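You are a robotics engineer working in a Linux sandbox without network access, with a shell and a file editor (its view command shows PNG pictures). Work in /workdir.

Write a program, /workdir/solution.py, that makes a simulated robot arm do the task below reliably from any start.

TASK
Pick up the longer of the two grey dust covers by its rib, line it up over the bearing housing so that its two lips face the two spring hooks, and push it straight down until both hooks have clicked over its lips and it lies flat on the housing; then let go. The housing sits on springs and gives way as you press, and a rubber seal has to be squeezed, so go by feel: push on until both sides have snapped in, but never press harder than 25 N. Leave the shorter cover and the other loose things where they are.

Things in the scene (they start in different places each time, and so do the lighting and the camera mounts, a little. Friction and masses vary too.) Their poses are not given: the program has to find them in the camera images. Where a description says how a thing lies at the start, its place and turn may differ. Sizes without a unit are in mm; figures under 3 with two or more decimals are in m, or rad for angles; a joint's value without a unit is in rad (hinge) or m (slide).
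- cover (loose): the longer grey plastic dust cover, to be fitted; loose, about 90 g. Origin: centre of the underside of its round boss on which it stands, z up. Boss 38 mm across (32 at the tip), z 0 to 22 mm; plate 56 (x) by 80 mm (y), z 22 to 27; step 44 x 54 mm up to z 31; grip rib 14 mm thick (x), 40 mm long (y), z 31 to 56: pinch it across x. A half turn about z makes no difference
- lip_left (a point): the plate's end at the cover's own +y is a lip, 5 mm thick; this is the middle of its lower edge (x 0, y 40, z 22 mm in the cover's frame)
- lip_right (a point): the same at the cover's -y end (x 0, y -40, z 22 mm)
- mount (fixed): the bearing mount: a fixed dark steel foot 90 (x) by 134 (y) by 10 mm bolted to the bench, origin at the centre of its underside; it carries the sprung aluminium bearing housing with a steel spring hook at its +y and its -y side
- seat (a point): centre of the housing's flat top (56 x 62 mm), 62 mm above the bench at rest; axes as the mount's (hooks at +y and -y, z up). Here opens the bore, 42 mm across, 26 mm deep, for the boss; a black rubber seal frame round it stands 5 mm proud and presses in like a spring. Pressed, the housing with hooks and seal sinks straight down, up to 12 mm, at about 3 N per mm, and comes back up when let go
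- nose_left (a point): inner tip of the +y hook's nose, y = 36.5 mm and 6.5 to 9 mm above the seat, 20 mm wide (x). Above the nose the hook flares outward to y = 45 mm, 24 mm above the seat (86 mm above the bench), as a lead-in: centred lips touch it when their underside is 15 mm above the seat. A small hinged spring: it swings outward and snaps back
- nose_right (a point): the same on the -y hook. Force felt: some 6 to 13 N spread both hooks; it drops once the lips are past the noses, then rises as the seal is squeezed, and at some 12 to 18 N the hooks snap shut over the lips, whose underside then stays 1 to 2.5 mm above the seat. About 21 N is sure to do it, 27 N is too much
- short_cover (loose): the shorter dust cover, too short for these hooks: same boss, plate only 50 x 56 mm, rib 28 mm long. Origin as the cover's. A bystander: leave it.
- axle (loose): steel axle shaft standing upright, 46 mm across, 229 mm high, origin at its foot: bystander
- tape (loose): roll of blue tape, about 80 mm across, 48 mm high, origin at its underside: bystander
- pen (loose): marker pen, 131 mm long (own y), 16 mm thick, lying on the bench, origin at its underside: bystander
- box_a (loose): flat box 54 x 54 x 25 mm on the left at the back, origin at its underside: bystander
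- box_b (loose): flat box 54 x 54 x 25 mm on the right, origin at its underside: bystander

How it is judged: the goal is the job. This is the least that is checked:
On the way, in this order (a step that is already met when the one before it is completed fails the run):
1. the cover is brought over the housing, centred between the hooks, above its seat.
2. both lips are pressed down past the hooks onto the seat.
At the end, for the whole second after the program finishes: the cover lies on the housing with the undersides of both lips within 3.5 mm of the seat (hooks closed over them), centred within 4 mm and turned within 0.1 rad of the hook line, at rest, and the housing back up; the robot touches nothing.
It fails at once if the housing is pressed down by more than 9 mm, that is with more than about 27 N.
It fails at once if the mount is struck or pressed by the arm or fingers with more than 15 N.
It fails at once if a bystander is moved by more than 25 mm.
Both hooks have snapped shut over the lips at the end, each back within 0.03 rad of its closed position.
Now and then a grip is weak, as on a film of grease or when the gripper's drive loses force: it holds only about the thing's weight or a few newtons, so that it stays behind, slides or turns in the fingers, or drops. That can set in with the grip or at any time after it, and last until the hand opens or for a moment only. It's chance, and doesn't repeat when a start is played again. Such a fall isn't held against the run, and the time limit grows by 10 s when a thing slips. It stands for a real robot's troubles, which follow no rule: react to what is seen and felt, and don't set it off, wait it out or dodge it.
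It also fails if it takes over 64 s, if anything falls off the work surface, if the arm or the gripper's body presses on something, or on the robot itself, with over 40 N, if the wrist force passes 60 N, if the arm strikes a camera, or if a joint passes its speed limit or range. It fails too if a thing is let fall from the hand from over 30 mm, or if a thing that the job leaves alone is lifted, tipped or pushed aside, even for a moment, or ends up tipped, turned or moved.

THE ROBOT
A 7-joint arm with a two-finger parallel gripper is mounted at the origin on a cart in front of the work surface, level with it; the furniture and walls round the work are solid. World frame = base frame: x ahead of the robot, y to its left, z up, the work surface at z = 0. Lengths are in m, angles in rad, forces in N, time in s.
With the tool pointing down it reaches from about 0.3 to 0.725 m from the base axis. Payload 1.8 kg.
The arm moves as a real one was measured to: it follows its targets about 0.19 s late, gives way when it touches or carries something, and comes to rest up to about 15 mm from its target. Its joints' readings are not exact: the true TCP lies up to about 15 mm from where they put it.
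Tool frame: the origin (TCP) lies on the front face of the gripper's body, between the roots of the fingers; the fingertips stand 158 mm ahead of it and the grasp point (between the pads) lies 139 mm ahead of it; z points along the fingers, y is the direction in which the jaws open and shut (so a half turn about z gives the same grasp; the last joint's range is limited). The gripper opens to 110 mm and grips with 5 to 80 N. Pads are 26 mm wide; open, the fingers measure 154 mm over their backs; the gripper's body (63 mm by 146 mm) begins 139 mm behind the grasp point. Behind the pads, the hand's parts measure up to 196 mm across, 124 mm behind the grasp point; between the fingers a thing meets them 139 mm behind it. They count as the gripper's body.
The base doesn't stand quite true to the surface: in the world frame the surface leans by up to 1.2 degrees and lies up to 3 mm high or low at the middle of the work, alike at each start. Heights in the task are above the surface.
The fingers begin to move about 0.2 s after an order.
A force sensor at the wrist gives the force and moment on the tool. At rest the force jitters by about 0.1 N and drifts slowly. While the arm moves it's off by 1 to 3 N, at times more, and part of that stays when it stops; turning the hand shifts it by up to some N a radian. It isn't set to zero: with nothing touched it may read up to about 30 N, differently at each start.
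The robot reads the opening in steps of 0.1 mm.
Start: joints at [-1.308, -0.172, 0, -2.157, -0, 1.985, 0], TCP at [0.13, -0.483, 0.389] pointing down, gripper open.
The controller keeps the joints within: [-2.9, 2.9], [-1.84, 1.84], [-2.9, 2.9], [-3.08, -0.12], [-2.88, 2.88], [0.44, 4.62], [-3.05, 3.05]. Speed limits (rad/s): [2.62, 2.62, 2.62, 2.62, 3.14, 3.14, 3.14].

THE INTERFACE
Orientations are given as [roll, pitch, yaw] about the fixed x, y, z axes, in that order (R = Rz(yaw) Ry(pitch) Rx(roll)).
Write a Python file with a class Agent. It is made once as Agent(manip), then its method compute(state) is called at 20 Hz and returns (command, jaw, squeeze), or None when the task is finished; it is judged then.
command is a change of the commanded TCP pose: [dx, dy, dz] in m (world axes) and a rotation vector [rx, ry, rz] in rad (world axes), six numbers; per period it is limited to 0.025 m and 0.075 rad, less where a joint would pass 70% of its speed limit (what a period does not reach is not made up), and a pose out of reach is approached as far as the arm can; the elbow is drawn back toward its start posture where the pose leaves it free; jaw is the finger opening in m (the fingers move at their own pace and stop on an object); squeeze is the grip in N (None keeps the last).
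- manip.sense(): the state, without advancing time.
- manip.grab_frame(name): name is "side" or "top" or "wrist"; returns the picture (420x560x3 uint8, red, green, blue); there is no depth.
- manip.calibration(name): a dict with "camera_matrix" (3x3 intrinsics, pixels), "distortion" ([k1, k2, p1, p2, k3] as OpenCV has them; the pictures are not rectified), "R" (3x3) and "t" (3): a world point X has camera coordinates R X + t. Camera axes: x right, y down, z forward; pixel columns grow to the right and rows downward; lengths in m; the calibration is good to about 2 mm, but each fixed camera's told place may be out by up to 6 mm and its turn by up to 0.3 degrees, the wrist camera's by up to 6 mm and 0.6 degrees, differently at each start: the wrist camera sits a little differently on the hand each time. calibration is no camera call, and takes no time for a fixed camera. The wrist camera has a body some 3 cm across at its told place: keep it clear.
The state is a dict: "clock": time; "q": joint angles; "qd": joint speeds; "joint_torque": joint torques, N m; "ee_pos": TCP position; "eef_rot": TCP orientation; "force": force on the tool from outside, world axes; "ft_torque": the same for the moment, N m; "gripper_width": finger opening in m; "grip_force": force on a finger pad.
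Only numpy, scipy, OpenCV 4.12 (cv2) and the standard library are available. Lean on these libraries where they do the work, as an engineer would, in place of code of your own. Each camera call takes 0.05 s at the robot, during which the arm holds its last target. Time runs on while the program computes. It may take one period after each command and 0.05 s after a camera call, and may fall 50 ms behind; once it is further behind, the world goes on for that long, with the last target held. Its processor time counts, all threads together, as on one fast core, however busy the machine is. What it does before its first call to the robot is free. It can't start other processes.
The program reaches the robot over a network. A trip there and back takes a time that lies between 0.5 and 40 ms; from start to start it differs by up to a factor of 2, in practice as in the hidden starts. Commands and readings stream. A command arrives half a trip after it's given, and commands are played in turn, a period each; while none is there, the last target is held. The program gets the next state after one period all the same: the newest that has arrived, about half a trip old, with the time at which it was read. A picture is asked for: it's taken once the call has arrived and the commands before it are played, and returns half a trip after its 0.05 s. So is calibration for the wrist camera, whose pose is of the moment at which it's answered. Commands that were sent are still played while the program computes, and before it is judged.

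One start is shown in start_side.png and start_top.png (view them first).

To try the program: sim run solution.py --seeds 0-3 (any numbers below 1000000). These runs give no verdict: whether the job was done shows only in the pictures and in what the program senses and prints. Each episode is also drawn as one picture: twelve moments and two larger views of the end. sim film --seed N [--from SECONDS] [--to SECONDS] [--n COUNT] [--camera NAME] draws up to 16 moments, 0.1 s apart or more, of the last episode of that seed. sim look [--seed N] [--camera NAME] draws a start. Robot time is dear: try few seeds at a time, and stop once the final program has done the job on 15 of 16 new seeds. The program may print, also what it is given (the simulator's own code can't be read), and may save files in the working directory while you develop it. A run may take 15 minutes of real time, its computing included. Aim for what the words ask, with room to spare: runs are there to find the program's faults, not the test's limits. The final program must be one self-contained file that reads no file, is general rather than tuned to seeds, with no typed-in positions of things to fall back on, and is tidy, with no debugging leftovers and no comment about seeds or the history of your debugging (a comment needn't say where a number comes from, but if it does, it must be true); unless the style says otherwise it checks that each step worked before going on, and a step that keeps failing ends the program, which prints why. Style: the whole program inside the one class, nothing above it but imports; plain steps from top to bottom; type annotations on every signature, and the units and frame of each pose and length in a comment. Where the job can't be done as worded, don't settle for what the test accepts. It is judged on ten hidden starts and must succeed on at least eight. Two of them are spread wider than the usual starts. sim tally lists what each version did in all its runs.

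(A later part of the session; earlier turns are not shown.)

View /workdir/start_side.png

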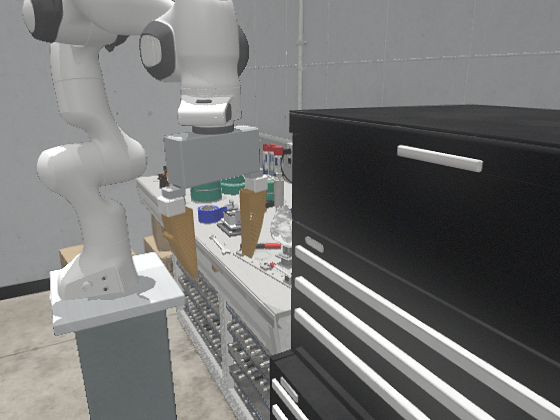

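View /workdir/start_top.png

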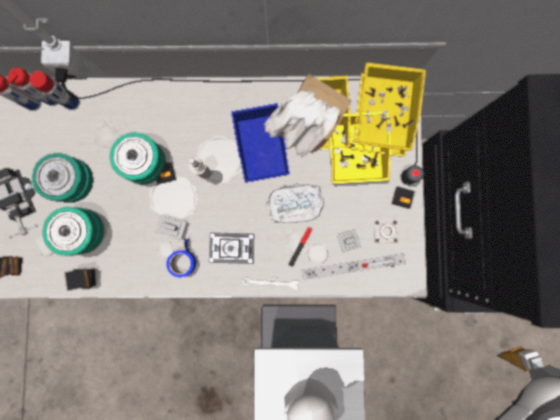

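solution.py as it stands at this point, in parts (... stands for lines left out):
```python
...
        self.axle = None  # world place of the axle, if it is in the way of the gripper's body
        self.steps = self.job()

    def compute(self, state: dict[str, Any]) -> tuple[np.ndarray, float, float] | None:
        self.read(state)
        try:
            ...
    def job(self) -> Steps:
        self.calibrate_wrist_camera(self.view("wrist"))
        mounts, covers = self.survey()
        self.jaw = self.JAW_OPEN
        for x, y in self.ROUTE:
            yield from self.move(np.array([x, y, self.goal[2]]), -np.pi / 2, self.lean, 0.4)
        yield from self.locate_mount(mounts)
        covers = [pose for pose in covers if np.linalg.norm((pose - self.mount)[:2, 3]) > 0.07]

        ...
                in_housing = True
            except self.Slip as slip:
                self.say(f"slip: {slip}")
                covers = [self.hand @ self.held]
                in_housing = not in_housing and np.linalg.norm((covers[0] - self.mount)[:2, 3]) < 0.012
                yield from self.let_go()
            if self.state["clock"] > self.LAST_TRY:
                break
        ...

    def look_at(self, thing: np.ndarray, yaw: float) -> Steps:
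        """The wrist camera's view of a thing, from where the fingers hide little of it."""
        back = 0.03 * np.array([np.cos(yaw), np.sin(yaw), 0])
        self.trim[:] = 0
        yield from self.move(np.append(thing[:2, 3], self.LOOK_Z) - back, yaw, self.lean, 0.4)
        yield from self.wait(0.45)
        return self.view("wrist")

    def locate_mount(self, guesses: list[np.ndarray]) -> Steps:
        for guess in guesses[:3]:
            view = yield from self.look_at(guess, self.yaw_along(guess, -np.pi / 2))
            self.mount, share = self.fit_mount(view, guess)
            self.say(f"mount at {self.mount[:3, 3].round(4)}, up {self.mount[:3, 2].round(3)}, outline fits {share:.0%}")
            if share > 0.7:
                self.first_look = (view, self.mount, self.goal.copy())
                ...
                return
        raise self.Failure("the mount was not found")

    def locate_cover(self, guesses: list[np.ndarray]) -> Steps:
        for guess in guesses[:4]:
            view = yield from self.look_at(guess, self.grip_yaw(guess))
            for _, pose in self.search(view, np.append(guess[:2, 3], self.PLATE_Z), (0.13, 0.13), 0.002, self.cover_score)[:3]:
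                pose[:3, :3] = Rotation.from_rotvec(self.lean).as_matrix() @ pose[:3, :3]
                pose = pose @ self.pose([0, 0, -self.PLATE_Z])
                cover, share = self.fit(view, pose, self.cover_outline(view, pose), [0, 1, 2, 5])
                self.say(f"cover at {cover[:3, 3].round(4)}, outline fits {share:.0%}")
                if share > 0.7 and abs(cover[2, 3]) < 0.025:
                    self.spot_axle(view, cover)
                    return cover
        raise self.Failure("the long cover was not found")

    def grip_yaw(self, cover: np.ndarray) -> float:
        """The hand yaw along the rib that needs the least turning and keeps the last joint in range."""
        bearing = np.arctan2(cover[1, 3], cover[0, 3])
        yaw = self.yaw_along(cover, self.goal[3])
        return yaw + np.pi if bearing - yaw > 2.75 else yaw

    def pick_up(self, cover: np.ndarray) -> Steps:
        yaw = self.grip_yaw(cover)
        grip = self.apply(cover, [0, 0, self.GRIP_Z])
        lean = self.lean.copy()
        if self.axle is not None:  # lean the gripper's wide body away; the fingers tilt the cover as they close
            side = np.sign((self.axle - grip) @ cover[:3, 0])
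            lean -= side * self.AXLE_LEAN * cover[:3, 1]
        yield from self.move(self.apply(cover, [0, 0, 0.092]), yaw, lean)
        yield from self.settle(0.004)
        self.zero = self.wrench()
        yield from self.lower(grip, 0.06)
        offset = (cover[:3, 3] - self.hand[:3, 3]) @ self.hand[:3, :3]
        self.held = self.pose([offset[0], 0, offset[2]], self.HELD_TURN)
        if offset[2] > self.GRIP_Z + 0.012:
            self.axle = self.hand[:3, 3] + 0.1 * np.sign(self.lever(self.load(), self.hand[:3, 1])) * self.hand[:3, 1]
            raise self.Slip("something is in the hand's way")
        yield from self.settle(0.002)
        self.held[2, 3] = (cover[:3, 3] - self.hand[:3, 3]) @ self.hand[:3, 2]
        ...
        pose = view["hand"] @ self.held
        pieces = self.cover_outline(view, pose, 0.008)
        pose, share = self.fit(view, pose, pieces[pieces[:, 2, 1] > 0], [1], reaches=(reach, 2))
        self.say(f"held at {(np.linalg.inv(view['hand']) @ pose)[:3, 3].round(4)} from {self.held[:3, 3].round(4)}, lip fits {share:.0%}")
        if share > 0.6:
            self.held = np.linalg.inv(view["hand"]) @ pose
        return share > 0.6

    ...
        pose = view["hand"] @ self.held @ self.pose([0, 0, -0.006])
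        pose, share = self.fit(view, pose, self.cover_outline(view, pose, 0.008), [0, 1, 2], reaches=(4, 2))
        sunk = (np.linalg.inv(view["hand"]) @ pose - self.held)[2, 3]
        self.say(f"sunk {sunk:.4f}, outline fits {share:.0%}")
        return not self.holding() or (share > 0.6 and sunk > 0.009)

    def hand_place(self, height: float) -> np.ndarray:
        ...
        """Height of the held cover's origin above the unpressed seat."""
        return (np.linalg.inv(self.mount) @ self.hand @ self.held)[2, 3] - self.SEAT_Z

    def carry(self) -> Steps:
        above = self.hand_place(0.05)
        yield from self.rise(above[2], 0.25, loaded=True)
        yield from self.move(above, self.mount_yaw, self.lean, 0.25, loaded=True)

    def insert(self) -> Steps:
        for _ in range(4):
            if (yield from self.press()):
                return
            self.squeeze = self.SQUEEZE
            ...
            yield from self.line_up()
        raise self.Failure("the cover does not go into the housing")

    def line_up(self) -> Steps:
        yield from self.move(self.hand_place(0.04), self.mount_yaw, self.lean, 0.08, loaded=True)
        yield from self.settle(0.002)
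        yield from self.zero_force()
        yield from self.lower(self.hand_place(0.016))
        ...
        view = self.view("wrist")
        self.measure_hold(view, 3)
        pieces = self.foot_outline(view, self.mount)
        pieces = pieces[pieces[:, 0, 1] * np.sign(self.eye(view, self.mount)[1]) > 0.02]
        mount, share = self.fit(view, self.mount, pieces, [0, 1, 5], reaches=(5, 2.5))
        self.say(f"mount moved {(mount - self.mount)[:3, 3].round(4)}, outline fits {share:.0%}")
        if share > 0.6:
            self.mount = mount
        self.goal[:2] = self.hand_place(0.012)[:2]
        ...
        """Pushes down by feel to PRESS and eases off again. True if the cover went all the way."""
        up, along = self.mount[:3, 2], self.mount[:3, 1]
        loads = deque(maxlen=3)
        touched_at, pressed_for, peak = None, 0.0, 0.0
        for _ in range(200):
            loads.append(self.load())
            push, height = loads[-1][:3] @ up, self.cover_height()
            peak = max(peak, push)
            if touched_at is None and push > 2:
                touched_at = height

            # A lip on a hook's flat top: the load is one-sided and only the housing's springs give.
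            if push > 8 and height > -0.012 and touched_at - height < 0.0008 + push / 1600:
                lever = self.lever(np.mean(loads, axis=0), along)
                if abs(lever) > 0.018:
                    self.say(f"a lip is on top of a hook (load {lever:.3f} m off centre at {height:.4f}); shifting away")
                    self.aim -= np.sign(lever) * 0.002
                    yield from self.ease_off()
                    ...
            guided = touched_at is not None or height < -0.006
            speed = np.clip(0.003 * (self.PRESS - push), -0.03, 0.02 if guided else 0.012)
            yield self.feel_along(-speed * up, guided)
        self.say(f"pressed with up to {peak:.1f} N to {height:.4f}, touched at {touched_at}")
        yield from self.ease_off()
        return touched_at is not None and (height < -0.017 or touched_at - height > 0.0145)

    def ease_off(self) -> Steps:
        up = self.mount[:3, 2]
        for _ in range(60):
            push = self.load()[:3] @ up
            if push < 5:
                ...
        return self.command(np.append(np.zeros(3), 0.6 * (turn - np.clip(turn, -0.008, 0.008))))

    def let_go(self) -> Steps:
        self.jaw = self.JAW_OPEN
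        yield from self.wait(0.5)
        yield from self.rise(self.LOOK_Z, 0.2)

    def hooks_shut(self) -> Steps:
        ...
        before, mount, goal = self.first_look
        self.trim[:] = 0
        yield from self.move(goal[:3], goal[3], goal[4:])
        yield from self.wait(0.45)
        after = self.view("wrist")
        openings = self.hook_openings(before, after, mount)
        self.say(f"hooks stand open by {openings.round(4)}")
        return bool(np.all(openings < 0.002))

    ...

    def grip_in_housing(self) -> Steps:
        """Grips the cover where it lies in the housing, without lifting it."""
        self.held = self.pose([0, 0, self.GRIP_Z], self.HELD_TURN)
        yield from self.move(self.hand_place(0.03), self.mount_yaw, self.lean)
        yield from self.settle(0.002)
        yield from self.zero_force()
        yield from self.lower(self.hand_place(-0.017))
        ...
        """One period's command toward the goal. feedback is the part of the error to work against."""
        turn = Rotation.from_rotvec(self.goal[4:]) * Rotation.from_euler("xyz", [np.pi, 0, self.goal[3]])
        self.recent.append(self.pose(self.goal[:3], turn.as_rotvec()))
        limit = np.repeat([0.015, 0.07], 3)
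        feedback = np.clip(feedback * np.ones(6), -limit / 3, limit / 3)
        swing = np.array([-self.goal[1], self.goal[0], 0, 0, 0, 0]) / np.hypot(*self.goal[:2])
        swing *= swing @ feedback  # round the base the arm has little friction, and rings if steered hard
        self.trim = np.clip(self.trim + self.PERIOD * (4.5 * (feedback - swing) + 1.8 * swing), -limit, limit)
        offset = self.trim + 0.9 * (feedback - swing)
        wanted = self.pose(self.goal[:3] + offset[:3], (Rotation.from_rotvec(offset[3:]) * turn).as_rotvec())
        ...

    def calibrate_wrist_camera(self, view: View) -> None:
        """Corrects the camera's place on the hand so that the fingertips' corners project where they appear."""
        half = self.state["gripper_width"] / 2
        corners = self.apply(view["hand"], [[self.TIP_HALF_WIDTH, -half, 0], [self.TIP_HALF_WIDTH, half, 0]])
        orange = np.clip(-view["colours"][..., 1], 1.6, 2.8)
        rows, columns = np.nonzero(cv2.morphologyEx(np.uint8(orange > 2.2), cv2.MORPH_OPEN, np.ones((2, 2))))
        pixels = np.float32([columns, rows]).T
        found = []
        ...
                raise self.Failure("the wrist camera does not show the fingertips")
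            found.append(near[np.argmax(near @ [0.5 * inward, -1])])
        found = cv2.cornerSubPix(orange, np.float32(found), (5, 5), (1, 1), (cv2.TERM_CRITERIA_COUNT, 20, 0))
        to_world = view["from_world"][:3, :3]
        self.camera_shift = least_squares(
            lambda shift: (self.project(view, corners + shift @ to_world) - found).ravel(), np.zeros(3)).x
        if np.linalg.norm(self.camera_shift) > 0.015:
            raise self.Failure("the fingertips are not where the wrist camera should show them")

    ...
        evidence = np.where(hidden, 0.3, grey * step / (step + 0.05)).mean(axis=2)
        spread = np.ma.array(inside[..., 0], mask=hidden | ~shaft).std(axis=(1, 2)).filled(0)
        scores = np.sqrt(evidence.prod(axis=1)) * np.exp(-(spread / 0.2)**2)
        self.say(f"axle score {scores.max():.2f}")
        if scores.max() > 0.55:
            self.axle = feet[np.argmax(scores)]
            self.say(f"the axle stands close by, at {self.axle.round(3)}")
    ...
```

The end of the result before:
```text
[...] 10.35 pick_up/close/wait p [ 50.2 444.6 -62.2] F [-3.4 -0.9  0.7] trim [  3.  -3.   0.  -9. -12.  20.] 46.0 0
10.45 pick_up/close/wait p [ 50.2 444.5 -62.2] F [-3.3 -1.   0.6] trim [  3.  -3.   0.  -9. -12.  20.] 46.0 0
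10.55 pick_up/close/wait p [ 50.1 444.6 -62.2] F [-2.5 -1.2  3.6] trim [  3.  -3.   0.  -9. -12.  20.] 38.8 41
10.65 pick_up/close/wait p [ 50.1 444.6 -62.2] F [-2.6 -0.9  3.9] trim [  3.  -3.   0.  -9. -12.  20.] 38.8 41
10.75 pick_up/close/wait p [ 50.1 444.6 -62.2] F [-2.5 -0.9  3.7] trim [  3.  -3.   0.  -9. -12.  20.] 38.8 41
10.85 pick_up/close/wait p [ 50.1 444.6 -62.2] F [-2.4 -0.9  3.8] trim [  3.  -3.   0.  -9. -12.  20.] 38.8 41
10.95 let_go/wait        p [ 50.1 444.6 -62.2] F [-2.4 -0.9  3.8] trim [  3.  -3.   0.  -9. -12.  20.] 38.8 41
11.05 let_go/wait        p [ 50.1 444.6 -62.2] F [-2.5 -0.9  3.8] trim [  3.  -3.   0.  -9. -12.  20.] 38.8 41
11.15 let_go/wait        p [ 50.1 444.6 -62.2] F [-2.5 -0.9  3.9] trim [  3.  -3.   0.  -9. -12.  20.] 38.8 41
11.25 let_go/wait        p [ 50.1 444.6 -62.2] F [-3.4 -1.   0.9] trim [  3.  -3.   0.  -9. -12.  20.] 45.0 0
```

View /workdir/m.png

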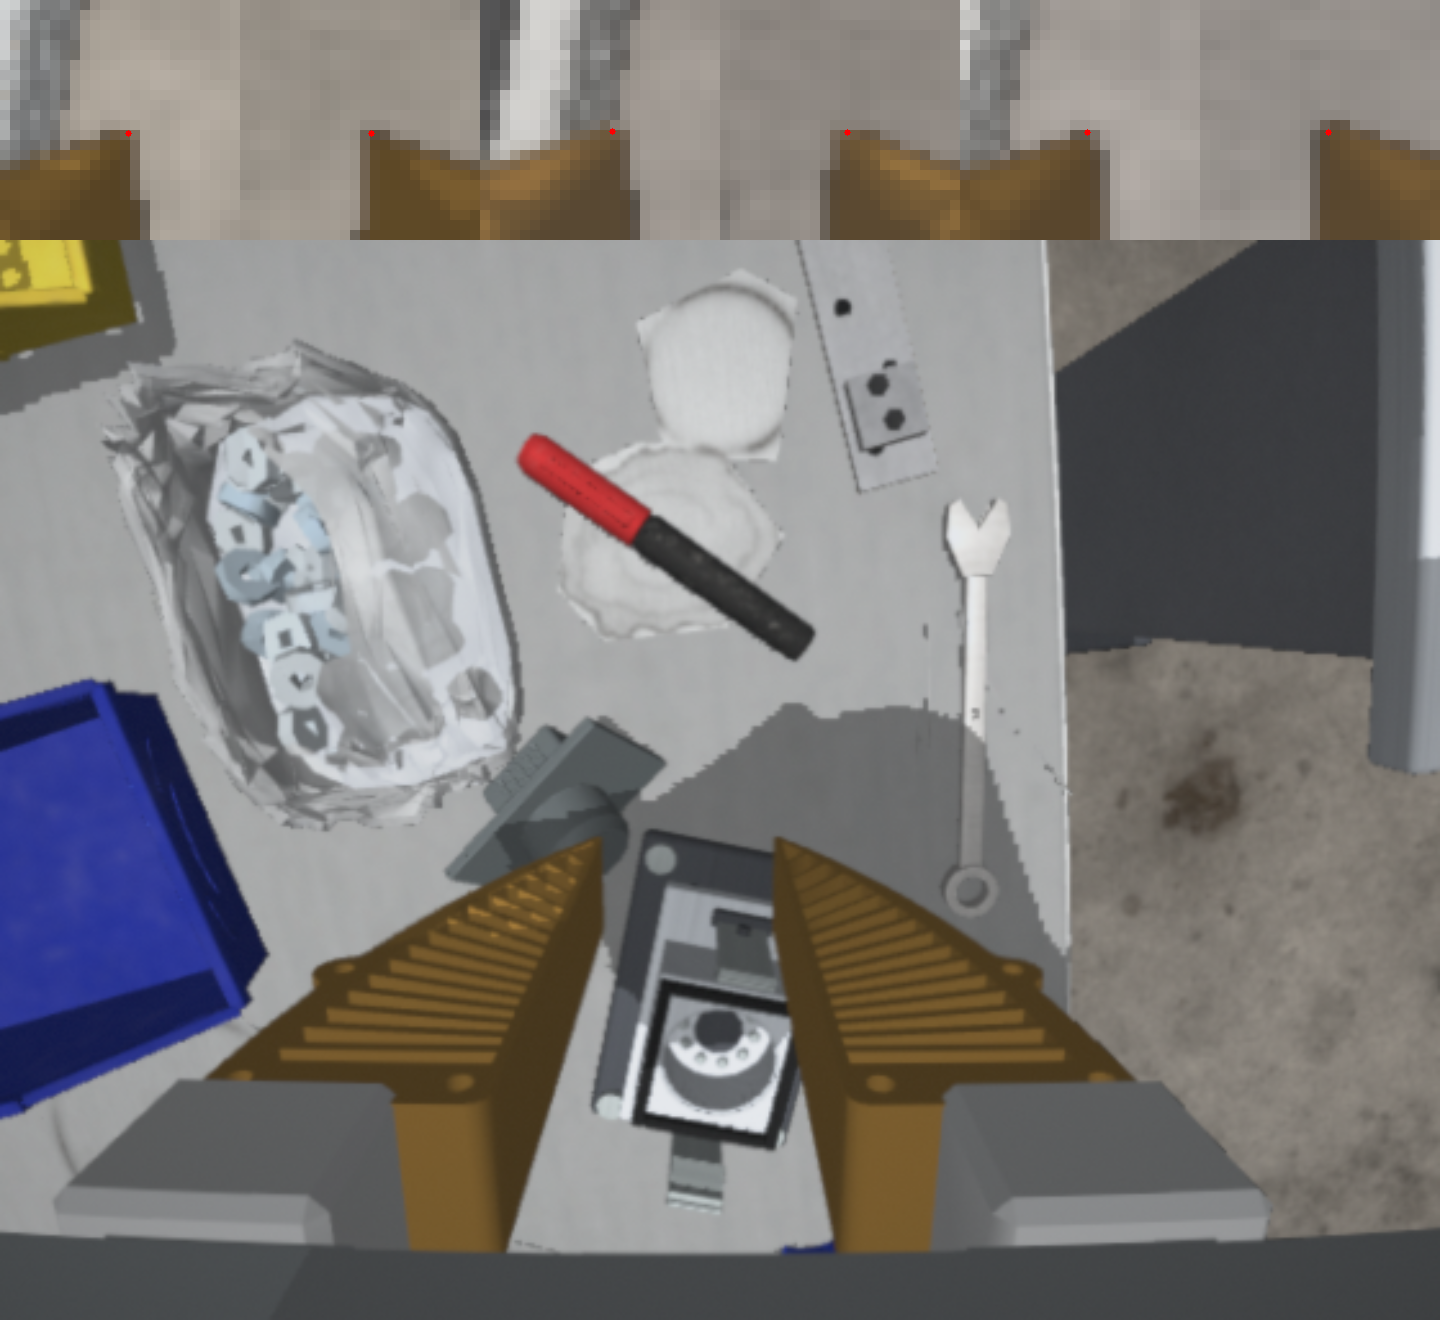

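```bash
cd /workdir; python3 - <<'E'
s=open('solution.py').read()
def rep(a,b,new):
    global s
    i=s.index(a); j=s.index(b,i) if b else len(s); s=s[:i]+new+s[j:]
def sub(a,b):
    global s
    assert a in s,a
    s=s.replace(a,b)
rep("    PERIOD =","    def compute",'''    # The robot.
    PERIOD = 0.05
    LAG_PERIODS = 4  # how late the arm follows its targets
    FINGER_LENGTH = 0.158  # tool frame, z: TCP to fingertips
    TIP_CORNER = (0.0118, 0.0013)  # hand frame: a fingertip's corner as seen: x, and y beyond its pad's face
    SENSOR_HEIGHT = 0.32  # hand frame, z: from the force sensor to the held cover's lips
    ORANGE = -2.2  # in a view's blue-to-red channel the fingers are below this
    ROUTE = ((0.16, -0.30), (0.36, -0.10))  # world x, y: the way from the parked pose round the tool chest
    LOOK_Z = 0.135  # world z of the hand for looking and for travelling empty
    JAW_LOOK, JAW_GRIP = 0.056, 0.038  # the latter is narrower than the cover's step, so it cannot pinch that
    SQUEEZE, LOOSE_SQUEEZE = 40.0, 15.0
    PRESS = 21.5  # the force that the push approaches from below
    AXLE_LEAN = 0.17  # by which the hand leans away from an axle next to the cover
    LAST_TRY = 50.0  # no new try is begun after this time

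    # The cover, in its own frame.
    PLATE = (0.056, 0.080)  # size in x, y
    LIP_Z, PLATE_Z = 0.022, 0.027  # the plate's underside and top
    GRIP_Z = 0.0355  # where the fingertips go, just above the step
    HELD_TURN = (np.pi / np.sqrt(2), np.pi / np.sqrt(2), 0)  # its rotation vector in the hand frame when held

    # The mount, in its own frame.
    FOOT = (0.090, 0.134)  # size in x, y
    SEAL, SEAL_INSIDE = (0.0555, 0.0595), (0.0475, 0.0515)  # outer and inner size in x, y
    FOOT_Z, SEAT_Z, SEAL_Z, HOOK_Z = 0.010, 0.062, 0.067, 0.086  # their tops

    # The axle's silhouette in its own frame, as (height, radius): shaft, collar, threaded end.
    AXLE_PROFILE = (*((0.005 + 0.012 * i, 0.020) for i in range(8)),
                    (0.115, 0.0235), (0.135, 0.0235), (0.19, 0.0095), (0.205, 0.007), (0.22, 0.007))

    def __init__(self, manip: Any) -> None:
        cv2.setNumThreads(1)
        self.manip = manip
        self.read(manip.sense())
        self.jaw, self.squeeze = self.state["gripper_width"], self.SQUEEZE

        # The hand's goal: world x, y, z, yaw, and its lean from vertical as a world rotation vector.
        self.goal = np.concatenate([self.hand[:3, 3], self.state["eef_rot"][2:], np.zeros(3)])
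        self.recent = deque([self.hand] * self.LAG_PERIODS, self.LAG_PERIODS)  # the latest goals as poses
        self.trim = np.zeros(6)  # world shift and turn added to the goal to overcome joint friction
        self.sent = self.hand @ self.pose([0, 0, -self.FINGER_LENGTH])  # the commanded TCP pose
        self.zero = self.wrench()  # the wrist sensor's reading with nothing touched

        self.camera_shift = np.zeros(3)  # wrist camera frame: correction of its told place
        self.mount = np.eye(4)  # the mount's pose
        self.mount_yaw = 0.0  # the hand's yaw for inserting
        self.lean = np.zeros(3)  # world rotation vector: the lean that makes the hand square to the bench
        self.first_look = None  # view of the empty mount, its pose in that view, and the hand's goal then
        self.axle = None  # world place of the axle, if it is in the way of the gripper's body
        self.held = np.eye(4)  # from the held cover's frame to the hand frame
        self.aim = 0.0  # mount frame, y: correction, found by feel, of where the cover is put
        self.steps = self.job()

''')
sub("        self.jaw = self.JAW_OPEN\n        for x","        self.jaw = self.JAW_LOOK\n        for x")
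sub("        self.jaw = self.JAW_OPEN\n        yield from self.wait(0.5)\n        yield from self.rise(self.LOOK_Z, 0.2)\n","        self.jaw = self.JAW_GRIP\n        yield from self.wait(0.5)\n        yield from self.rise(self.LOOK_Z, 0.2)\n        self.jaw = self.JAW_LOOK\n")
sub('''                covers = [self.hand @ self.held]
                in_housing = not in_housing and np.linalg.norm((covers[0] - self.mount)[:2, 3]) < 0.012
''','''                lost = self.hand @ self.held
                covers = [lost, lost @ self.pose([0, -0.08, 0])]  # the second look sees what the fingers hid
                in_housing = not in_housing and np.linalg.norm((lost - self.mount)[:2, 3]) < 0.012
''')
rep("        back = 0.03 *","        yield from self.wait(0.45)",'''        place = thing[:2, 3] - 0.03 * np.array([np.cos(yaw), np.sin(yaw)])  # world x, y
        place *= min(1, 0.715 / np.linalg.norm(place))  # within the arm's reach
        self.trim[:] = 0
        yield from self.move(np.append(place, self.LOOK_Z), yaw, self.lean, 0.4)
''')
sub("self.look_at(guess, self.yaw_along(guess, -np.pi / 2))","self.look_at(guess, self.grip_yaw(guess))")
sub("    def locate_mount(self, guesses: list[np.ndarray]) -> Steps:\n",'    def locate_mount(self, guesses: list[np.ndarray]) -> Steps:\n        """Visits the guessed poses until the wrist camera confirms and measures the mount."""\n')
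sub('''self.say(f"mount at {self.mount[:3, 3].round(4)}, up {self.mount[:3, 2].round(3)}, outline fits {share:.0%}")''','''self.say(f"mount at {self.mount[:3, 3].round(3)}: {share:.0%} of its outline fits")''')
rep("    def locate_cover(","    def pick_up",'''    def locate_cover(self, guesses: list[np.ndarray]) -> Steps:
        """Visits the guessed poses until the long cover's outline fits, upright on the bench. Returns its pose."""
        for guess in guesses[:4]:
            view = yield from self.look_at(guess, self.grip_yaw(guess))
            centre = np.append(guess[:2, 3], self.PLATE_Z)
            for _, pose in self.search(view, centre, (0.13, 0.13), 0.002, self.cover_score)[:3]:
                pose[:3, :3] = Rotation.from_rotvec(self.lean).as_matrix() @ pose[:3, :3]
                pose = pose @ self.pose([0, 0, -self.PLATE_Z])
                cover, share = self.fit(view, pose, self.cover_outline(view, pose), [0, 1, 2, 5])
                if share > 0.7 and abs(cover[2, 3]) < 0.03:
                    self.say(f"cover at {cover[:3, 3].round(3)}: {share:.0%} of its outline fits")
                    self.spot_axle(view, cover)
                    return cover
        raise self.Failure("the long cover is not seen standing upright on the bench")

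    def grip_yaw(self, thing: np.ndarray) -> float:
        """The hand yaw along a thing's y axis that needs the least turning and keeps the last joint in range."""
        last_joint = np.arctan2(thing[1, 3], thing[0, 3]) - self.yaw_along(thing, self.goal[3])
        return self.yaw_along(thing, self.goal[3]) + np.pi * np.sign(last_joint) * (abs(last_joint) > 2.75)

''')
sub('''        yaw = self.grip_yaw(cover)
        grip = self.apply(cover, [0, 0, self.GRIP_Z])
''','''        """Comes straight down on the rib, grips it, and checks with a short lift that the cover follows."""
        grip = self.apply(cover, [0, 0, self.GRIP_Z])  # world
''')
sub("        yield from self.move(self.apply(cover, [0, 0, 0.092]), yaw, lean)\n","        self.jaw = self.JAW_GRIP\n        yield from self.move(self.apply(cover, [0, 0, 0.092]), self.grip_yaw(cover), lean)\n")
sub("@ self.hand[:3, :3]\n        self.held","@ self.hand[:3, :3]  # hand frame\n        self.held")
sub('''            self.axle = self.hand[:3, 3] + 0.1 * np.sign(self.lever(self.load(), self.hand[:3, 1])) * self.hand[:3, 1]
''','''            across = self.hand[:3, 1]
            self.axle = self.hand[:3, 3] + 0.1 * np.sign(self.lever(self.load(), across)) * across
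''')
rep('        self.say(f"held at',"        if share > 0.6:\n            self.held","")
rep('        self.say(f"sunk',"        return not self.holding()","")
rep('        self.say(f"mount moved',"        if share > 0.6:\n            self.mount","")
rep('        self.say(f"axle score',"        if scores.max()","")
sub('''f"pressed with up to {peak:.1f} N to {height:.4f}, touched at {touched_at}"''','''f"pressed with up to {peak:.1f} N; the cover's boss went {-1000 * height:.0f} mm below the seat's rest height"''')
sub('''f"a lip is on top of a hook (load {lever:.3f} m off centre at {height:.4f}); shifting away"''','''"a lip has landed on top of a hook; shifting away from it"''')
sub('''f"hooks stand open by {openings.round(4)}"''','''f"the hooks' tips stand {(1000 * openings).round(1)} mm outside their closed places"''')
sub("                touched_at = height\n","                touched_at = height\n            if touched_at is None and not self.holding():\n                raise self.Slip(\"the cover fell into the housing\")\n")
sub("        touched_at, pressed_for, peak = None, 0.0, 0.0\n","        touched_at = None  # the cover's height above the seat at first contact\n        pressed_for, peak = 0.0, 0.0\n")
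sub("    def carry(self) -> Steps:\n",'    def carry(self) -> Steps:\n        """Lifts the cover clear of the hooks and takes it over the housing."""\n')
sub("    def insert(self) -> Steps:\n",'    def insert(self) -> Steps:\n        """Presses the cover in; if it catches on the way, lifts it and lines it up again."""\n')
sub("    def line_up(self) -> Steps:\n",'    def line_up(self) -> Steps:\n        """Brings the cover to just above the hooks and centres it from a picture of both lip and foot."""\n')
sub("    def ease_off(self) -> Steps:\n",'    def ease_off(self) -> Steps:\n        """Backs off until the housing has come up, so that nothing springs when the hand opens."""\n')
sub("[1]) > 0.02]\n","[1]) > 0.02]  # not behind the cover\n")
sub("        self.held = self.pose([0, 0, self.GRIP_Z], self.HELD_TURN)\n","        self.held = self.pose([0, 0, self.GRIP_Z], self.HELD_TURN)\n        self.jaw = self.JAW_GRIP\n")
sub('''        limit = np.repeat([0.015, 0.07], 3)
        feedback = np.clip(feedback * np.ones(6), -limit / 3, limit / 3)
''','''        most = np.repeat([0.005, 0.02], 3)  # m, rad
        feedback = np.clip(feedback, -most, most)
''')
sub("1.8 * swing), -limit, limit)","1.8 * swing), -5 * most, 5 * most)")
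rep("        half = self.state[\"gripper_width\"] / 2","        orange =",'''        x, y = self.TIP_CORNER[0], self.TIP_CORNER[1] + self.state["gripper_width"] / 2
        corners = self.apply(view["hand"], [[x, -y, 0], [x, y, 0]])  # world
''')
sub("np.uint8(orange > 2.2)","np.uint8(orange > -self.ORANGE)")
rep("        to_world = view","        if np.linalg.norm(self.camera_shift)",'''
        def misses(shift: np.ndarray) -> np.ndarray:
            return (self.project(view, corners + shift @ view["from_world"][:3, :3]) - found).ravel()

        self.camera_shift = least_squares(misses, np.zeros(3)).x
''')
sub("self.camera_shift) > 0.015","self.camera_shift) > 0.02")
open('solution.py','w').write(s)
E
cat solution.py; awk 'length>120{print FILENAME":"FNR": "length}' solution.py
```

```text
from collections import deque
from collections.abc import Callable, Generator
from typing import Any

import cv2
import numpy as np
from scipy.optimize import least_squares
from scipy.spatial.transform import Rotation


class Agent:
    """Finds the long dust cover, picks it up by its rib and snaps it onto the housing.

    Lengths are in m, angles in rad, forces in N, times in s. "World" is the base frame as the
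    joint readings give it. A pose is a 4x4 matrix from a thing's own frame to the world. The
    "hand" frame is the tool frame moved forward to between the fingertips; its "yaw" is the
    heading of its x axis, which runs along the rib and toward the wrist camera.
    """

    Steps = Generator[np.ndarray, None, Any]  # yields one command per period
    View = dict[str, np.ndarray]  # a picture with its camera model

    class Failure(Exception):
        """A step did not work; the message says why."""

    class Slip(Exception):
        """The cover is not, or no longer, properly in the hand."""

    # The robot.
    PERIOD = 0.05
    LAG_PERIODS = 4  # how late the arm follows its targets
    FINGER_LENGTH = 0.158  # tool frame, z: TCP to fingertips
    TIP_CORNER = (0.0118, 0.0013)  # hand frame: a fingertip's corner as seen: x, and y beyond its pad's face
    SENSOR_HEIGHT = 0.32  # hand frame, z: from the force sensor to the held cover's lips
    ORANGE = -2.2  # in a view's blue-to-red channel the fingers are below this
    ROUTE = ((0.16, -0.30), (0.36, -0.10))  # world x, y: the way from the parked pose round the tool chest
    LOOK_Z = 0.135  # world z of the hand for looking and for travelling empty
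    JAW_LOOK, JAW_GRIP = 0.056, 0.038  # the latter is narrower than the cover's step, so it cannot pinch that
    SQUEEZE, LOOSE_SQUEEZE = 40.0, 15.0
    PRESS = 21.5  # the force that the push approaches from below
    AXLE_LEAN = 0.17  # by which the hand leans away from an axle next to the cover
    LAST_TRY = 50.0  # no new try is begun after this time

    # The cover, in its own frame.
    PLATE = (0.056, 0.080)  # size in x, y
    LIP_Z, PLATE_Z = 0.022, 0.027  # the plate's underside and top
    GRIP_Z = 0.0355  # where the fingertips go, just above the step
    HELD_TURN = (np.pi / np.sqrt(2), np.pi / np.sqrt(2), 0)  # its rotation vector in the hand frame when held

    # The mount, in its own frame.
    FOOT = (0.090, 0.134)  # size in x, y
    SEAL, SEAL_INSIDE = (0.0555, 0.0595), (0.0475, 0.0515)  # outer and inner size in x, y
    FOOT_Z, SEAT_Z, SEAL_Z, HOOK_Z = 0.010, 0.062, 0.067, 0.086  # their tops

    # The axle's silhouette in its own frame, as (height, radius): shaft, collar, threaded end.
    AXLE_PROFILE = (*((0.005 + 0.012 * i, 0.020) for i in range(8)),
                    (0.115, 0.0235), (0.135, 0.0235), (0.19, 0.0095), (0.205, 0.007), (0.22, 0.007))

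    def __init__(self, manip: Any) -> None:
        cv2.setNumThreads(1)
        self.manip = manip
        self.read(manip.sense())
        self.jaw, self.squeeze = self.state["gripper_width"], self.SQUEEZE

        # The hand's goal: world x, y, z, yaw, and its lean from vertical as a world rotation vector.
        self.goal = np.concatenate([self.hand[:3, 3], self.state["eef_rot"][2:], np.zeros(3)])
        self.recent = deque([self.hand] * self.LAG_PERIODS, self.LAG_PERIODS)  # the latest goals as poses
        self.trim = np.zeros(6)  # world shift and turn added to the goal to overcome joint friction
        self.sent = self.hand @ self.pose([0, 0, -self.FINGER_LENGTH])  # the commanded TCP pose
        self.zero = self.wrench()  # the wrist sensor's reading with nothing touched

        self.camera_shift = np.zeros(3)  # wrist camera frame: correction of its told place
        self.mount = np.eye(4)  # the mount's pose
        self.mount_yaw = 0.0  # the hand's yaw for inserting
        self.lean = np.zeros(3)  # world rotation vector: the lean that makes the hand square to the bench
        self.first_look = None  # view of the empty mount, its pose in that view, and the hand's goal then
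        self.axle = None  # world place of the axle, if it is in the way of the gripper's body
        self.held = np.eye(4)  # from the held cover's frame to the hand frame
        self.aim = 0.0  # mount frame, y: correction, found by feel, of where the cover is put
        self.steps = self.job()

    def compute(self, state: dict[str, Any]) -> tuple[np.ndarray, float, float] | None:
        self.read(state)
        try:
            return next(self.steps), self.jaw, self.squeeze
        except StopIteration:
            return None
        except self.Failure as failure:
            self.say(f"giving up: {failure}")
            return None

    # ------------------------------------------------------------------ the job

    def job(self) -> Steps:
        self.calibrate_wrist_camera(self.view("wrist"))
        mounts, covers = self.survey()
        self.jaw = self.JAW_LOOK
        for x, y in self.ROUTE:
            yield from self.move(np.array([x, y, self.goal[2]]), -np.pi / 2, self.lean, 0.4)
        yield from self.locate_mount(mounts)
        covers = [pose for pose in covers if np.linalg.norm((pose - self.mount)[:2, 3]) > 0.07]

        in_housing = False
        for _ in range(4):
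            try:
                if in_housing:
                    yield from self.grip_in_housing()
                else:
                    cover = yield from self.locate_cover(covers)
                    yield from self.pick_up(cover)
                    yield from self.carry()
                    yield from self.line_up()
                yield from self.insert()
                yield from self.let_go()
                if (yield from self.hooks_shut()):
                    self.say("done: both hooks are shut over the lips")
                    return
                in_housing = True
            except self.Slip as slip:
                self.say(f"slip: {slip}")
                lost = self.hand @ self.held
                covers = [lost, lost @ self.pose([0, -0.08, 0])]  # the second look sees what the fingers hid
                in_housing = not in_housing and np.linalg.norm((lost - self.mount)[:2, 3]) < 0.012
                yield from self.let_go()
            if self.state["clock"] > self.LAST_TRY:
                break
        raise self.Failure("no tries or time left, and the cover is not seen to be latched")

    def survey(self) -> tuple[list[np.ndarray], list[np.ndarray]]:
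        """Likely poses of the mount and of the long cover from the top camera, best first."""
        view = self.view("top")
        centre, reach = np.array([0.52, 0.19, 0.0]), (0.24, 0.48)  # world: the bench within the arm's reach
        mounts = self.search(view, centre + [0, 0, self.FOOT_Z], reach, 0.004, self.mount_score)
        covers = self.search(view, centre + [0, 0, self.PLATE_Z], reach, 0.003, self.cover_score)
        mounts = [pose @ self.pose([0, 0, -self.FOOT_Z]) for _, pose in mounts if self.within_reach(pose)]
        covers = [pose @ self.pose([0, 0, -self.PLATE_Z]) for _, pose in covers if self.within_reach(pose)]
        return mounts, covers

    @staticmethod
    def within_reach(pose: np.ndarray) -> bool:
        x, y = pose[:2, 3]  # world; the bounds keep the hand over the bench and off the tool chest
        return x > 0.34 and y > -0.23 and np.hypot(x, y) < 0.76

    def look_at(self, thing: np.ndarray, yaw: float) -> Steps:
        """The wrist camera's view of a thing, from where the fingers hide little of it."""
        place = thing[:2, 3] - 0.03 * np.array([np.cos(yaw), np.sin(yaw)])  # world x, y
        place *= min(1, 0.715 / np.linalg.norm(place))  # within the arm's reach
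        self.trim[:] = 0
        yield from self.move(np.append(place, self.LOOK_Z), yaw, self.lean, 0.4)
        yield from self.wait(0.45)
        return self.view("wrist")

    def locate_mount(self, guesses: list[np.ndarray]) -> Steps:
        """Visits the guessed poses until the wrist camera confirms and measures the mount."""
        for guess in guesses[:3]:
            view = yield from self.look_at(guess, self.grip_yaw(guess))
            self.mount, share = self.fit_mount(view, guess)
            self.say(f"mount at {self.mount[:3, 3].round(3)}: {share:.0%} of its outline fits")
            if share > 0.7:
                self.first_look = (view, self.mount, self.goal.copy())
                self.lean = Rotation.align_vectors([self.mount[:3, 2]], [[0, 0, 1]])[0].as_rotvec()
                self.mount_yaw = self.yaw_along(self.mount, self.goal[3])
                return
        raise self.Failure("the mount was not found")

    def locate_cover(self, guesses: list[np.ndarray]) -> Steps:
        """Visits the guessed poses until the long cover's outline fits, upright on the bench. Returns its pose."""
        for guess in guesses[:4]:
            view = yield from self.look_at(guess, self.grip_yaw(guess))
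            centre = np.append(guess[:2, 3], self.PLATE_Z)
            for _, pose in self.search(view, centre, (0.13, 0.13), 0.002, self.cover_score)[:3]:
                pose[:3, :3] = Rotation.from_rotvec(self.lean).as_matrix() @ pose[:3, :3]
                pose = pose @ self.pose([0, 0, -self.PLATE_Z])
                cover, share = self.fit(view, pose, self.cover_outline(view, pose), [0, 1, 2, 5])
                if share > 0.7 and abs(cover[2, 3]) < 0.03:
                    self.say(f"cover at {cover[:3, 3].round(3)}: {share:.0%} of its outline fits")
                    self.spot_axle(view, cover)
                    return cover
        raise self.Failure("the long cover is not seen standing upright on the bench")

    def grip_yaw(self, thing: np.ndarray) -> float:
        """The hand yaw along a thing's y axis that needs the least turning and keeps the last joint in range."""
        last_joint = np.arctan2(thing[1, 3], thing[0, 3]) - self.yaw_along(thing, self.goal[3])
        return self.yaw_along(thing, self.goal[3]) + np.pi * np.sign(last_joint) * (abs(last_joint) > 2.75)

    def pick_up(self, cover: np.ndarray) -> Steps:
        """Comes straight down on the rib, grips it, and checks with a short lift that the cover follows."""
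        grip = self.apply(cover, [0, 0, self.GRIP_Z])  # world
        lean = self.lean.copy()
        if self.axle is not None:  # lean the gripper's wide body away; the fingers tilt the cover as they close
            side = np.sign((self.axle - grip) @ cover[:3, 0])
            lean -= side * self.AXLE_LEAN * cover[:3, 1]
        self.jaw = self.JAW_GRIP
        yield from self.move(self.apply(cover, [0, 0, 0.092]), self.grip_yaw(cover), lean)
        yield from self.settle(0.004)
        self.zero = self.wrench()
        yield from self.lower(grip, 0.06)
        offset = (cover[:3, 3] - self.hand[:3, 3]) @ self.hand[:3, :3]  # hand frame
        self.held = self.pose([offset[0], 0, offset[2]], self.HELD_TURN)
        if offset[2] > self.GRIP_Z + 0.012:
            across = self.hand[:3, 1]
            self.axle = self.hand[:3, 3] + 0.1 * np.sign(self.lever(self.load(), across)) * across
            raise self.Slip("something is in the hand's way")
        yield from self.settle(0.002)
        self.held[2, 3] = (cover[:3, 3] - self.hand[:3, 3]) @ self.hand[:3, 2]
        yield from self.close()
        if not self.measure_hold(self.view("wrist"), 8):
            raise self.Slip("the cover is not seen between the fingers")

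        yield from self.rise(self.goal[2] + 0.026, 0.1, loaded=True)
        yield from self.wait(0.3)
        if self.has_sunk(self.view("wrist")):
            yield from self.lower(grip + [0, 0, 0.004])
            raise self.Slip("the cover stayed behind")

    def close(self) -> Steps:
        self.jaw, self.squeeze = 0.0, self.SQUEEZE
        yield from self.wait(0.7)
        if not self.holding():
            raise self.Slip("the fingers did not close on the rib")
        if self.state["grip_force"] < self.SQUEEZE / 4:
            raise self.Slip("the grip is weak")

    def holding(self) -> bool:
        return 0.008 < self.state["gripper_width"] < 0.017

    def measure_hold(self, view: View, reach: float) -> bool:
        """Measures from the near lip how far along the rib the cover is held. False if the lip is not
        seen within reach pixels of where it should be."""
        pose = view["hand"] @ self.held
        pieces = self.cover_outline(view, pose, 0.008)
        pose, share = self.fit(view, pose, pieces[pieces[:, 2, 1] > 0], [1], reaches=(reach, 2))
        if share > 0.6:
            self.held = np.linalg.inv(view["hand"]) @ pose
        return share > 0.6

    def has_sunk(self, view: View) -> bool:
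        """Whether the cover has slid down the fingers, which makes it look smaller."""
        pose = view["hand"] @ self.held @ self.pose([0, 0, -0.006])
        pose, share = self.fit(view, pose, self.cover_outline(view, pose, 0.008), [0, 1, 2], reaches=(4, 2))
        sunk = (np.linalg.inv(view["hand"]) @ pose - self.held)[2, 3]
        return not self.holding() or (share > 0.6 and sunk > 0.009)

    def hand_place(self, height: float) -> np.ndarray:
        """Where the hand is (world) when the held cover's origin is height above the seat's centre."""
        turn = Rotation.from_rotvec(self.lean) * Rotation.from_euler("xyz", [np.pi, 0, self.mount_yaw])
        return self.apply(self.mount, [0, self.aim, self.SEAT_Z + height]) - turn.apply(self.held[:3, 3])

    def cover_height(self) -> float:
        """Height of the held cover's origin above the unpressed seat."""
        return (np.linalg.inv(self.mount) @ self.hand @ self.held)[2, 3] - self.SEAT_Z

    def carry(self) -> Steps:
        """Lifts the cover clear of the hooks and takes it over the housing."""
        above = self.hand_place(0.05)
        yield from self.rise(above[2], 0.25, loaded=True)
        yield from self.move(above, self.mount_yaw, self.lean, 0.25, loaded=True)

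    def insert(self) -> Steps:
        """Presses the cover in; if it catches on the way, lifts it and lines it up again."""
        for _ in range(4):
            if (yield from self.press()):
                return
            self.squeeze = self.SQUEEZE
            yield from self.wait(0.3)
            yield from self.line_up()
        raise self.Failure("the cover does not go into the housing")

    def line_up(self) -> Steps:
        """Brings the cover to just above the hooks and centres it from a picture of both lip and foot."""
        yield from self.move(self.hand_place(0.04), self.mount_yaw, self.lean, 0.08, loaded=True)
        yield from self.settle(0.002)
        yield from self.zero_force()
        yield from self.lower(self.hand_place(0.016))
        yield from self.settle(0.002)
        if not self.holding():
            raise self.Slip("the cover fell over the housing")
        view = self.view("wrist")
        self.measure_hold(view, 3)
        pieces = self.foot_outline(view, self.mount)
        pieces = pieces[pieces[:, 0, 1] * np.sign(self.eye(view, self.mount)[1]) > 0.02]  # not behind the cover
< truncated lines 282-524 >
...w["distortion"])[0]
        return pixels.reshape(*points.shape[:-1], 2)

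    def sample(self, view: View, points: np.ndarray) -> np.ndarray:
        """The picture's colours at an array of world points."""
        return self.colours_at(view, self.project(view, points))

    @staticmethod
    def colours_at(view: View, pixels: np.ndarray) -> np.ndarray:
        """The colours at an array of pixels; outside the picture they read as a finger's orange."""
        lookup = np.float32(pixels).reshape(len(pixels), -1, 2)
        colours = cv2.remap(view["colours"], lookup, None, cv2.INTER_LINEAR, borderValue=(3, -3, 0))
        return colours.reshape(*pixels.shape[:-1], 3)

    def calibrate_wrist_camera(self, view: View) -> None:
        """Corrects the camera's place on the hand so that the fingertips' corners project where they appear."""
        x, y = self.TIP_CORNER[0], self.TIP_CORNER[1] + self.state["gripper_width"] / 2
        corners = self.apply(view["hand"], [[x, -y, 0], [x, y, 0]])  # world
        orange = np.clip(-view["colours"][..., 1], 1.6, 2.8)
        rows, columns = np.nonzero(cv2.morphologyEx(np.uint8(orange > -self.ORANGE), cv2.MORPH_OPEN, np.ones((2, 2))))
        pixels = np.float32([columns, rows]).T
        found = []
        for expected, inward in zip(self.project(view, corners), (1, -1)):
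            near = pixels[np.abs(pixels - expected).max(axis=1) < 25]
            if not len(near):
                raise self.Failure("the wrist camera does not show the fingertips")
            found.append(near[np.argmax(near @ [0.5 * inward, -1])])
        found = cv2.cornerSubPix(orange, np.float32(found), (5, 5), (1, 1), (cv2.TERM_CRITERIA_COUNT, 20, 0))

        def misses(shift: np.ndarray) -> np.ndarray:
            return (self.project(view, corners + shift @ view["from_world"][:3, :3]) - found).ravel()

        self.camera_shift = least_squares(misses, np.zeros(3)).x
        if np.linalg.norm(self.camera_shift) > 0.02:
            raise self.Failure("the fingertips are not where the wrist camera should show them")

    # ------------------------------------------------------------------ coarse search

    def search(self, view: View, centre: np.ndarray, reach: tuple[float, float], cell: float,
               scorer: Callable[[np.ndarray, float], np.ndarray]) -> list[tuple[float, np.ndarray]]:
        """Scores every place and turn on the level plane within reach (x, y) of centre (world).
        Returns the best few as (score, pose on that plane), best first."""
        x, y = np.meshgrid(np.arange(-reach[0], reach[0], cell), np.arange(-reach[1], reach[1], cell))
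        grid = centre + np.dstack([x, y, np.zeros_like(x)])
        plan = self.sample(view, grid)
        plan -= np.median(plan.reshape(-1, 3), axis=0)  # the bench's colour becomes zero
        size = np.array(x.shape[::-1])
        best, turns = np.zeros(x.shape, np.float32), np.zeros(x.shape)
        for degrees in np.arange(0, 180, 7.5):
            warp = cv2.getRotationMatrix2D(size / 2, degrees, 1)
            turned_size = np.abs(warp[:, :2]) @ size
            warp[:, 2] += (turned_size - size) / 2
            scores = scorer(cv2.warpAffine(plan, warp, turned_size.astype(int)), cell)
            scores = cv2.warpAffine(scores, warp, size, flags=cv2.INTER_LINEAR | cv2.WARP_INVERSE_MAP)
            turns[scores > best] = np.radians(degrees)
            best = np.maximum(best, scores)
        hits = []
        for _ in range(8):
            _, score, _, (column, row) = cv2.minMaxLoc(best)
            hits.append((score, self.pose(grid[row, column], [0, 0, turns[row, column]])))
            cv2.circle(best, (column, row), int(0.04 / cell), 0, -1)
        return hits

    def cover_score(self, plan: np.ndarray, cell: float) -> np.ndarray:
        """High at an evenly grey, plate-sized patch whose four sides all set it off from the bench."""
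        size = np.array(self.PLATE) / cell
        mean, variance = self.patch_colour(plan, 0.86 * size)
        unlike = self.weighted(variance, [8, 70, 70]) + self.weighted((mean - np.float32([-0.25, 0.25, 0]))**2, [1.5] * 3)
        plan = np.maximum(self.without_colourful(plan), np.float32([-0.2, -9, -9])) * np.float32([0.7, 1, 1])
        tint = self.box_mean(plan, 0.86 * size)
        tint /= np.sqrt(self.weighted(tint**2, [1, 1, 1]))[..., None] + 1e-3
        sides = np.maximum([self.weighted(step * tint, [1, 1, 1]) for step in self.side_steps(plan, size, 0.004 / cell)], 0)
        return np.prod(sides / (sides + 0.1), axis=0)**0.25 * np.exp(-unlike / 2)

    def mount_score(self, plan: np.ndarray, cell: float) -> np.ndarray:
        """High at a foot-sized patch with a dark, bluish rim round a mix of bright and dark greys."""
        size = np.array(self.FOOT) / cell
        mean, variance = self.patch_colour(plan, 0.8 * size)
        unlike = self.weighted(variance, [0, 12, 12]) + self.weighted((mean - np.float32([-0.25, 0.25, 0]))**2, [2] * 3)
        steel = self.weighted(self.without_colourful(plan), [-0.5, 1, 0])
        sides = np.maximum(self.side_steps(steel, size, 0.005 / cell), 0)
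        mixed = np.abs(variance[..., 0]) / (np.abs(variance[..., 0]) + 0.02)
        return np.prod(sides / (sides + 0.3), axis=0)**0.25 * mixed * np.exp(-unlike / 2)

    def seal_score(self, plan: np.ndarray, cell: float) -> np.ndarray:
        """High where a seal-sized black frame surrounds something much brighter."""
        steps = self.side_steps(plan[..., 0], np.array(self.SEAL_INSIDE) / cell, 0.002 / cell)
        return np.prod(np.maximum(steps, 0), axis=0)**0.25

    def spot_axle(self, view: View, cover: np.ndarray) -> None:
        """Looks for the axle's silhouette on either side of the cover, where the gripper's body will be."""
        x, y = np.meshgrid(np.arange(0.06, 0.116, 0.003), np.arange(-0.066, 0.067, 0.003))
        feet = np.column_stack([x.ravel(), y.ravel(), np.zeros(x.size)])
        feet, up = self.apply(cover, np.vstack([feet, -feet])), cover[:3, 2]
        across = np.cross(up, feet - self.eye(view, np.eye(4)))
        across /= np.linalg.norm(across, axis=1, keepdims=True)
        heights, radii = np.transpose(self.AXLE_PROFILE)
        offsets = np.multiply.outer([1, -1], [radii - 0.003, radii + 0.003])  # left/right, inside/outside, height
        points = feet[:, None, None, None] + offsets[..., None] * across[:, None, None, None] + np.outer(heights, up)
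        colours = self.sample(view, points)
        hidden = colours[..., 1].min(axis=2) < self.ORANGE
        inside, outside = colours[:, :, 0], colours[:, :, 1]
        shaft = heights < 0.1  # plain and dark, unlike the shiny steps above it
        step = outside[..., 0] - inside[..., 0]
        step = np.where(shaft, np.maximum(step, 0), np.abs(step))
        grey = np.linalg.norm(inside[..., 1:] - np.median(view["colours"][::8, ::8, 1:], axis=(0, 1)), axis=-1) < 0.3
        evidence = np.where(hidden, 0.3, grey * step / (step + 0.05)).mean(axis=2)
        spread = np.ma.array(inside[..., 0], mask=hidden | ~shaft).std(axis=(1, 2)).filled(0)
        scores = np.sqrt(evidence.prod(axis=1)) * np.exp(-(spread / 0.2)**2)
        if scores.max() > 0.55:
            self.axle = feet[np.argmax(scores)]
            self.say(f"the axle stands close by, at {self.axle.round(3)}")

    def side_steps(self, plan: np.ndarray, size: np.ndarray, band: float) -> list[np.ndarray]:
        """Inside minus outside colour at each side of a rectangle centred on each cell; sizes in cells."""
        steps = []
        for axis in np.eye(2):
            strips = self.box_mean(plan, 1.4 * band * axis + 0.9 * size * (1 - axis))
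            for outward in (axis, -axis):
                inside, outside = (cv2.warpAffine(strips, np.column_stack([np.eye(2), -outward * (size / 2 + offset)]),
                                                  plan.shape[1::-1]) for offset in (-band, band))
                steps.append(inside - outside)
        return steps

    def patch_colour(self, plan: np.ndarray, size: np.ndarray) -> tuple[np.ndarray, np.ndarray]:
        mean = self.box_mean(plan, size)
        return mean, self.box_mean(plan**2, size) - mean**2

    def without_colourful(self, plan: np.ndarray) -> np.ndarray:
        return plan * (cv2.dilate(self.weighted(plan**2, [0, 1, 1]), np.ones((3, 3))) < 1.0)[..., None]

    @staticmethod
    def box_mean(plan: np.ndarray, size: np.ndarray) -> np.ndarray:
        return cv2.blur(plan, (size // 2 * 2 + 1).astype(int))

    @staticmethod
    def weighted(plan: np.ndarray, weights: list[float]) -> np.ndarray:
        return cv2.transform(plan, np.float32([weights]))

    # ------------------------------------------------------------------ fine fit

    @staticmethod
    def outline(size: Any, top: float, bottom: float, eye: np.ndarray, piece: float = 0.012) -> np.ndarray:
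        """The silhouette, seen from eye, of a slab centred on its frame's z axis. Returns short
        pieces as rows of (middle, half extent, outward normal), all in the slab's frame."""
        pieces, half = [], np.append(size, 0) / 2
        for outward in np.array([[1.0, 0, 0], [0, 1, 0], [-1, 0, 0], [0, -1, 0]]):
            along = np.cross([0, 0, 1], outward)
            middle = outward * half + [0, 0, bottom if eye @ outward > half @ np.abs(outward) else top]
            span = half @ np.abs(along) - 0.003
            count = round(2 * span / piece)
            for offset in (np.arange(count) + 0.5) * 2 * span / count - span:
                pieces.append([middle + offset * along, along * span / count, outward])
        return np.array(pieces)

    def find_edges(self, view: View, pose: np.ndarray, pieces: np.ndarray, reach: float,
                   black: bool | np.ndarray) -> tuple[np.ndarray, np.ndarray, np.ndarray]:
        """Looks across each piece, up to reach pixels, for a step in colour (where black: for a step to
        brighter, going outward). Returns the steps' pixels, the outward directions in the picture, and
        the steps' strengths (nan where a finger is in the way)."""
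        along = np.linspace(-1, 1, 15)[:, None]
        lines = self.project(view, self.apply(pose, pieces[:, None, 0] + along * pieces[:, None, 1]))
        across = (lines[:, -1] - lines[:, 0]) @ [[0, 1], [-1, 0]]
        outward = self.project(view, self.apply(pose, pieces[:, 0] + 0.001 * pieces[:, 2])) - lines[:, 7]
        across *= (np.sign(np.sum(across * outward, axis=1)) / np.linalg.norm(across, axis=1))[:, None]
        offsets = np.arange(-reach - 1, reach + 1.1, 0.25)
        samples = self.colours_at(view, lines[:, :, None] + offsets[:, None] * across[:, None, None])
        steps = samples[:, :, 8:] - samples[:, :, :-8]
        brightening = np.maximum(np.median(steps[..., 0], axis=1), 0)
        steps[..., 0] = np.arcsinh(steps[..., 0] / 0.06) * 0.06  # so that shadows do not outweigh colour
        strength = np.where(np.reshape(black, (-1, 1)), brightening, np.linalg.norm(steps.mean(axis=1), axis=-1))
        offsets = offsets[4:-4]
        peak = offsets[np.argmax(strength * (1 - 0.3 * (offsets / reach)**2), axis=1)]
        weights = np.maximum(strength - 0.6 * strength.max(axis=1, keepdims=True), 1e-9)
        weights *= np.abs(offsets - peak[:, None]) <= 1.25
        centre = weights @ offsets / weights.sum(axis=1)
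        hidden = samples[..., 1].min(axis=(1, 2)) < self.ORANGE
        return lines[:, 7] + centre[:, None] * across, across, np.where(hidden, np.nan, strength.max(axis=1))

    def fit(self, view: View, pose: np.ndarray, pieces: np.ndarray, free: list[int], 
            black: bool | np.ndarray = False, reaches: tuple[float, ...] = (7, 4, 2.5)) -> tuple[np.ndarray, float]:
        """Moves a pose until its outline lies on the picture's edges. free lists the motions allowed:
        0-2 along and 3-5 about its own axes. Also returns the share of the visible outline that fits."""
        def moved(amounts: np.ndarray) -> np.ndarray:
            motion = np.zeros(6)
            motion[free] = amounts
            return pose @ self.pose(motion[:3], motion[3:])

        def misses(amounts: np.ndarray) -> np.ndarray:
            pixels = self.project(view, self.apply(moved(amounts), pieces[:, 0]))
            return np.sum((pixels - edges) * across, axis=1)[strength > 0.06]

        for reach in reaches:
            edges, across, strength = self.find_edges(view, pose, pieces, reach, black)
            if np.sum(strength > 0.06) < len(free) + 2:
                return pose, 0.0
            result = least_squares(misses, np.zeros(len(free)), loss="cauchy", f_scale=reach / 6,
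                                   x_scale=np.repeat([0.001, 0.02], 3)[free], max_nfev=15)
            pose = moved(result.x)
        return pose, float(np.sum(np.abs(result.fun) < 0.9) / np.sum(np.isfinite(strength)))

    def eye(self, view: View, pose: np.ndarray) -> np.ndarray:
        """The camera's place in a thing's frame."""
        return np.linalg.inv(view["from_world"] @ pose)[:3, 3]

    def cover_outline(self, view: View, pose: np.ndarray, piece: float = 0.012) -> np.ndarray:
        return self.outline(self.PLATE, self.PLATE_Z, self.LIP_Z, self.eye(view, pose), piece)

    def foot_outline(self, view: View, pose: np.ndarray) -> np.ndarray:
        return self.outline(self.FOOT, self.FOOT_Z, 0, self.eye(view, pose))

    def seal_outline(self, view: View, pose: np.ndarray) -> np.ndarray:
        eye = self.eye(view, pose)
        inner = self.outline(self.SEAL_INSIDE, self.SEAT_Z, self.SEAL_Z, eye)
        inner[:, 2] *= -1
        return np.vstack([self.outline(self.SEAL, self.SEAL_Z, self.SEAT_Z, eye), inner])

    def fit_mount(self, view: View, guess: np.ndarray) -> tuple[np.ndarray, float]:
        """The mount's full pose and the share of its outline that fits. The black seal is found first;
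        the offset of the foot far below it gives the tilt."""
        _, pose = self.search(view, guess[:3, 3] + [0, 0, self.SEAL_Z], (0.08, 0.08), 0.001, self.seal_score)[0]
        quarter_turns = np.round(self.difference(guess, pose)[5] / (np.pi / 2))  # the seal is nearly square
        pose = pose @ self.pose([0, 0, -self.SEAL_Z], [0, 0, quarter_turns * np.pi / 2])
        seal, _ = self.fit(view, pose, self.seal_outline(view, pose), [0, 1, 2, 5], black=True, reaches=(5, 3))
        pose, _ = self.fit(view, seal, self.foot_outline(view, seal), [0, 1])
        axis = self.apply(seal, [0, 0, self.SEAL_Z]) - pose[:3, 3]
        pose[:3, :3] = Rotation.align_vectors([axis], [pose[:3, 2]])[0].as_matrix() @ pose[:3, :3]
        both = np.vstack([self.foot_outline(view, pose), self.seal_outline(view, pose)])
        return self.fit(view, pose, both, [0, 1, 2, 3, 4, 5], black=both[:, 0, 2] > self.FOOT_Z, reaches=(4, 2.5))
solution.py:320: 128
solution.py:368: 123
solution.py:371: 126
solution.py:591: 122
solution.py:595: 124
```

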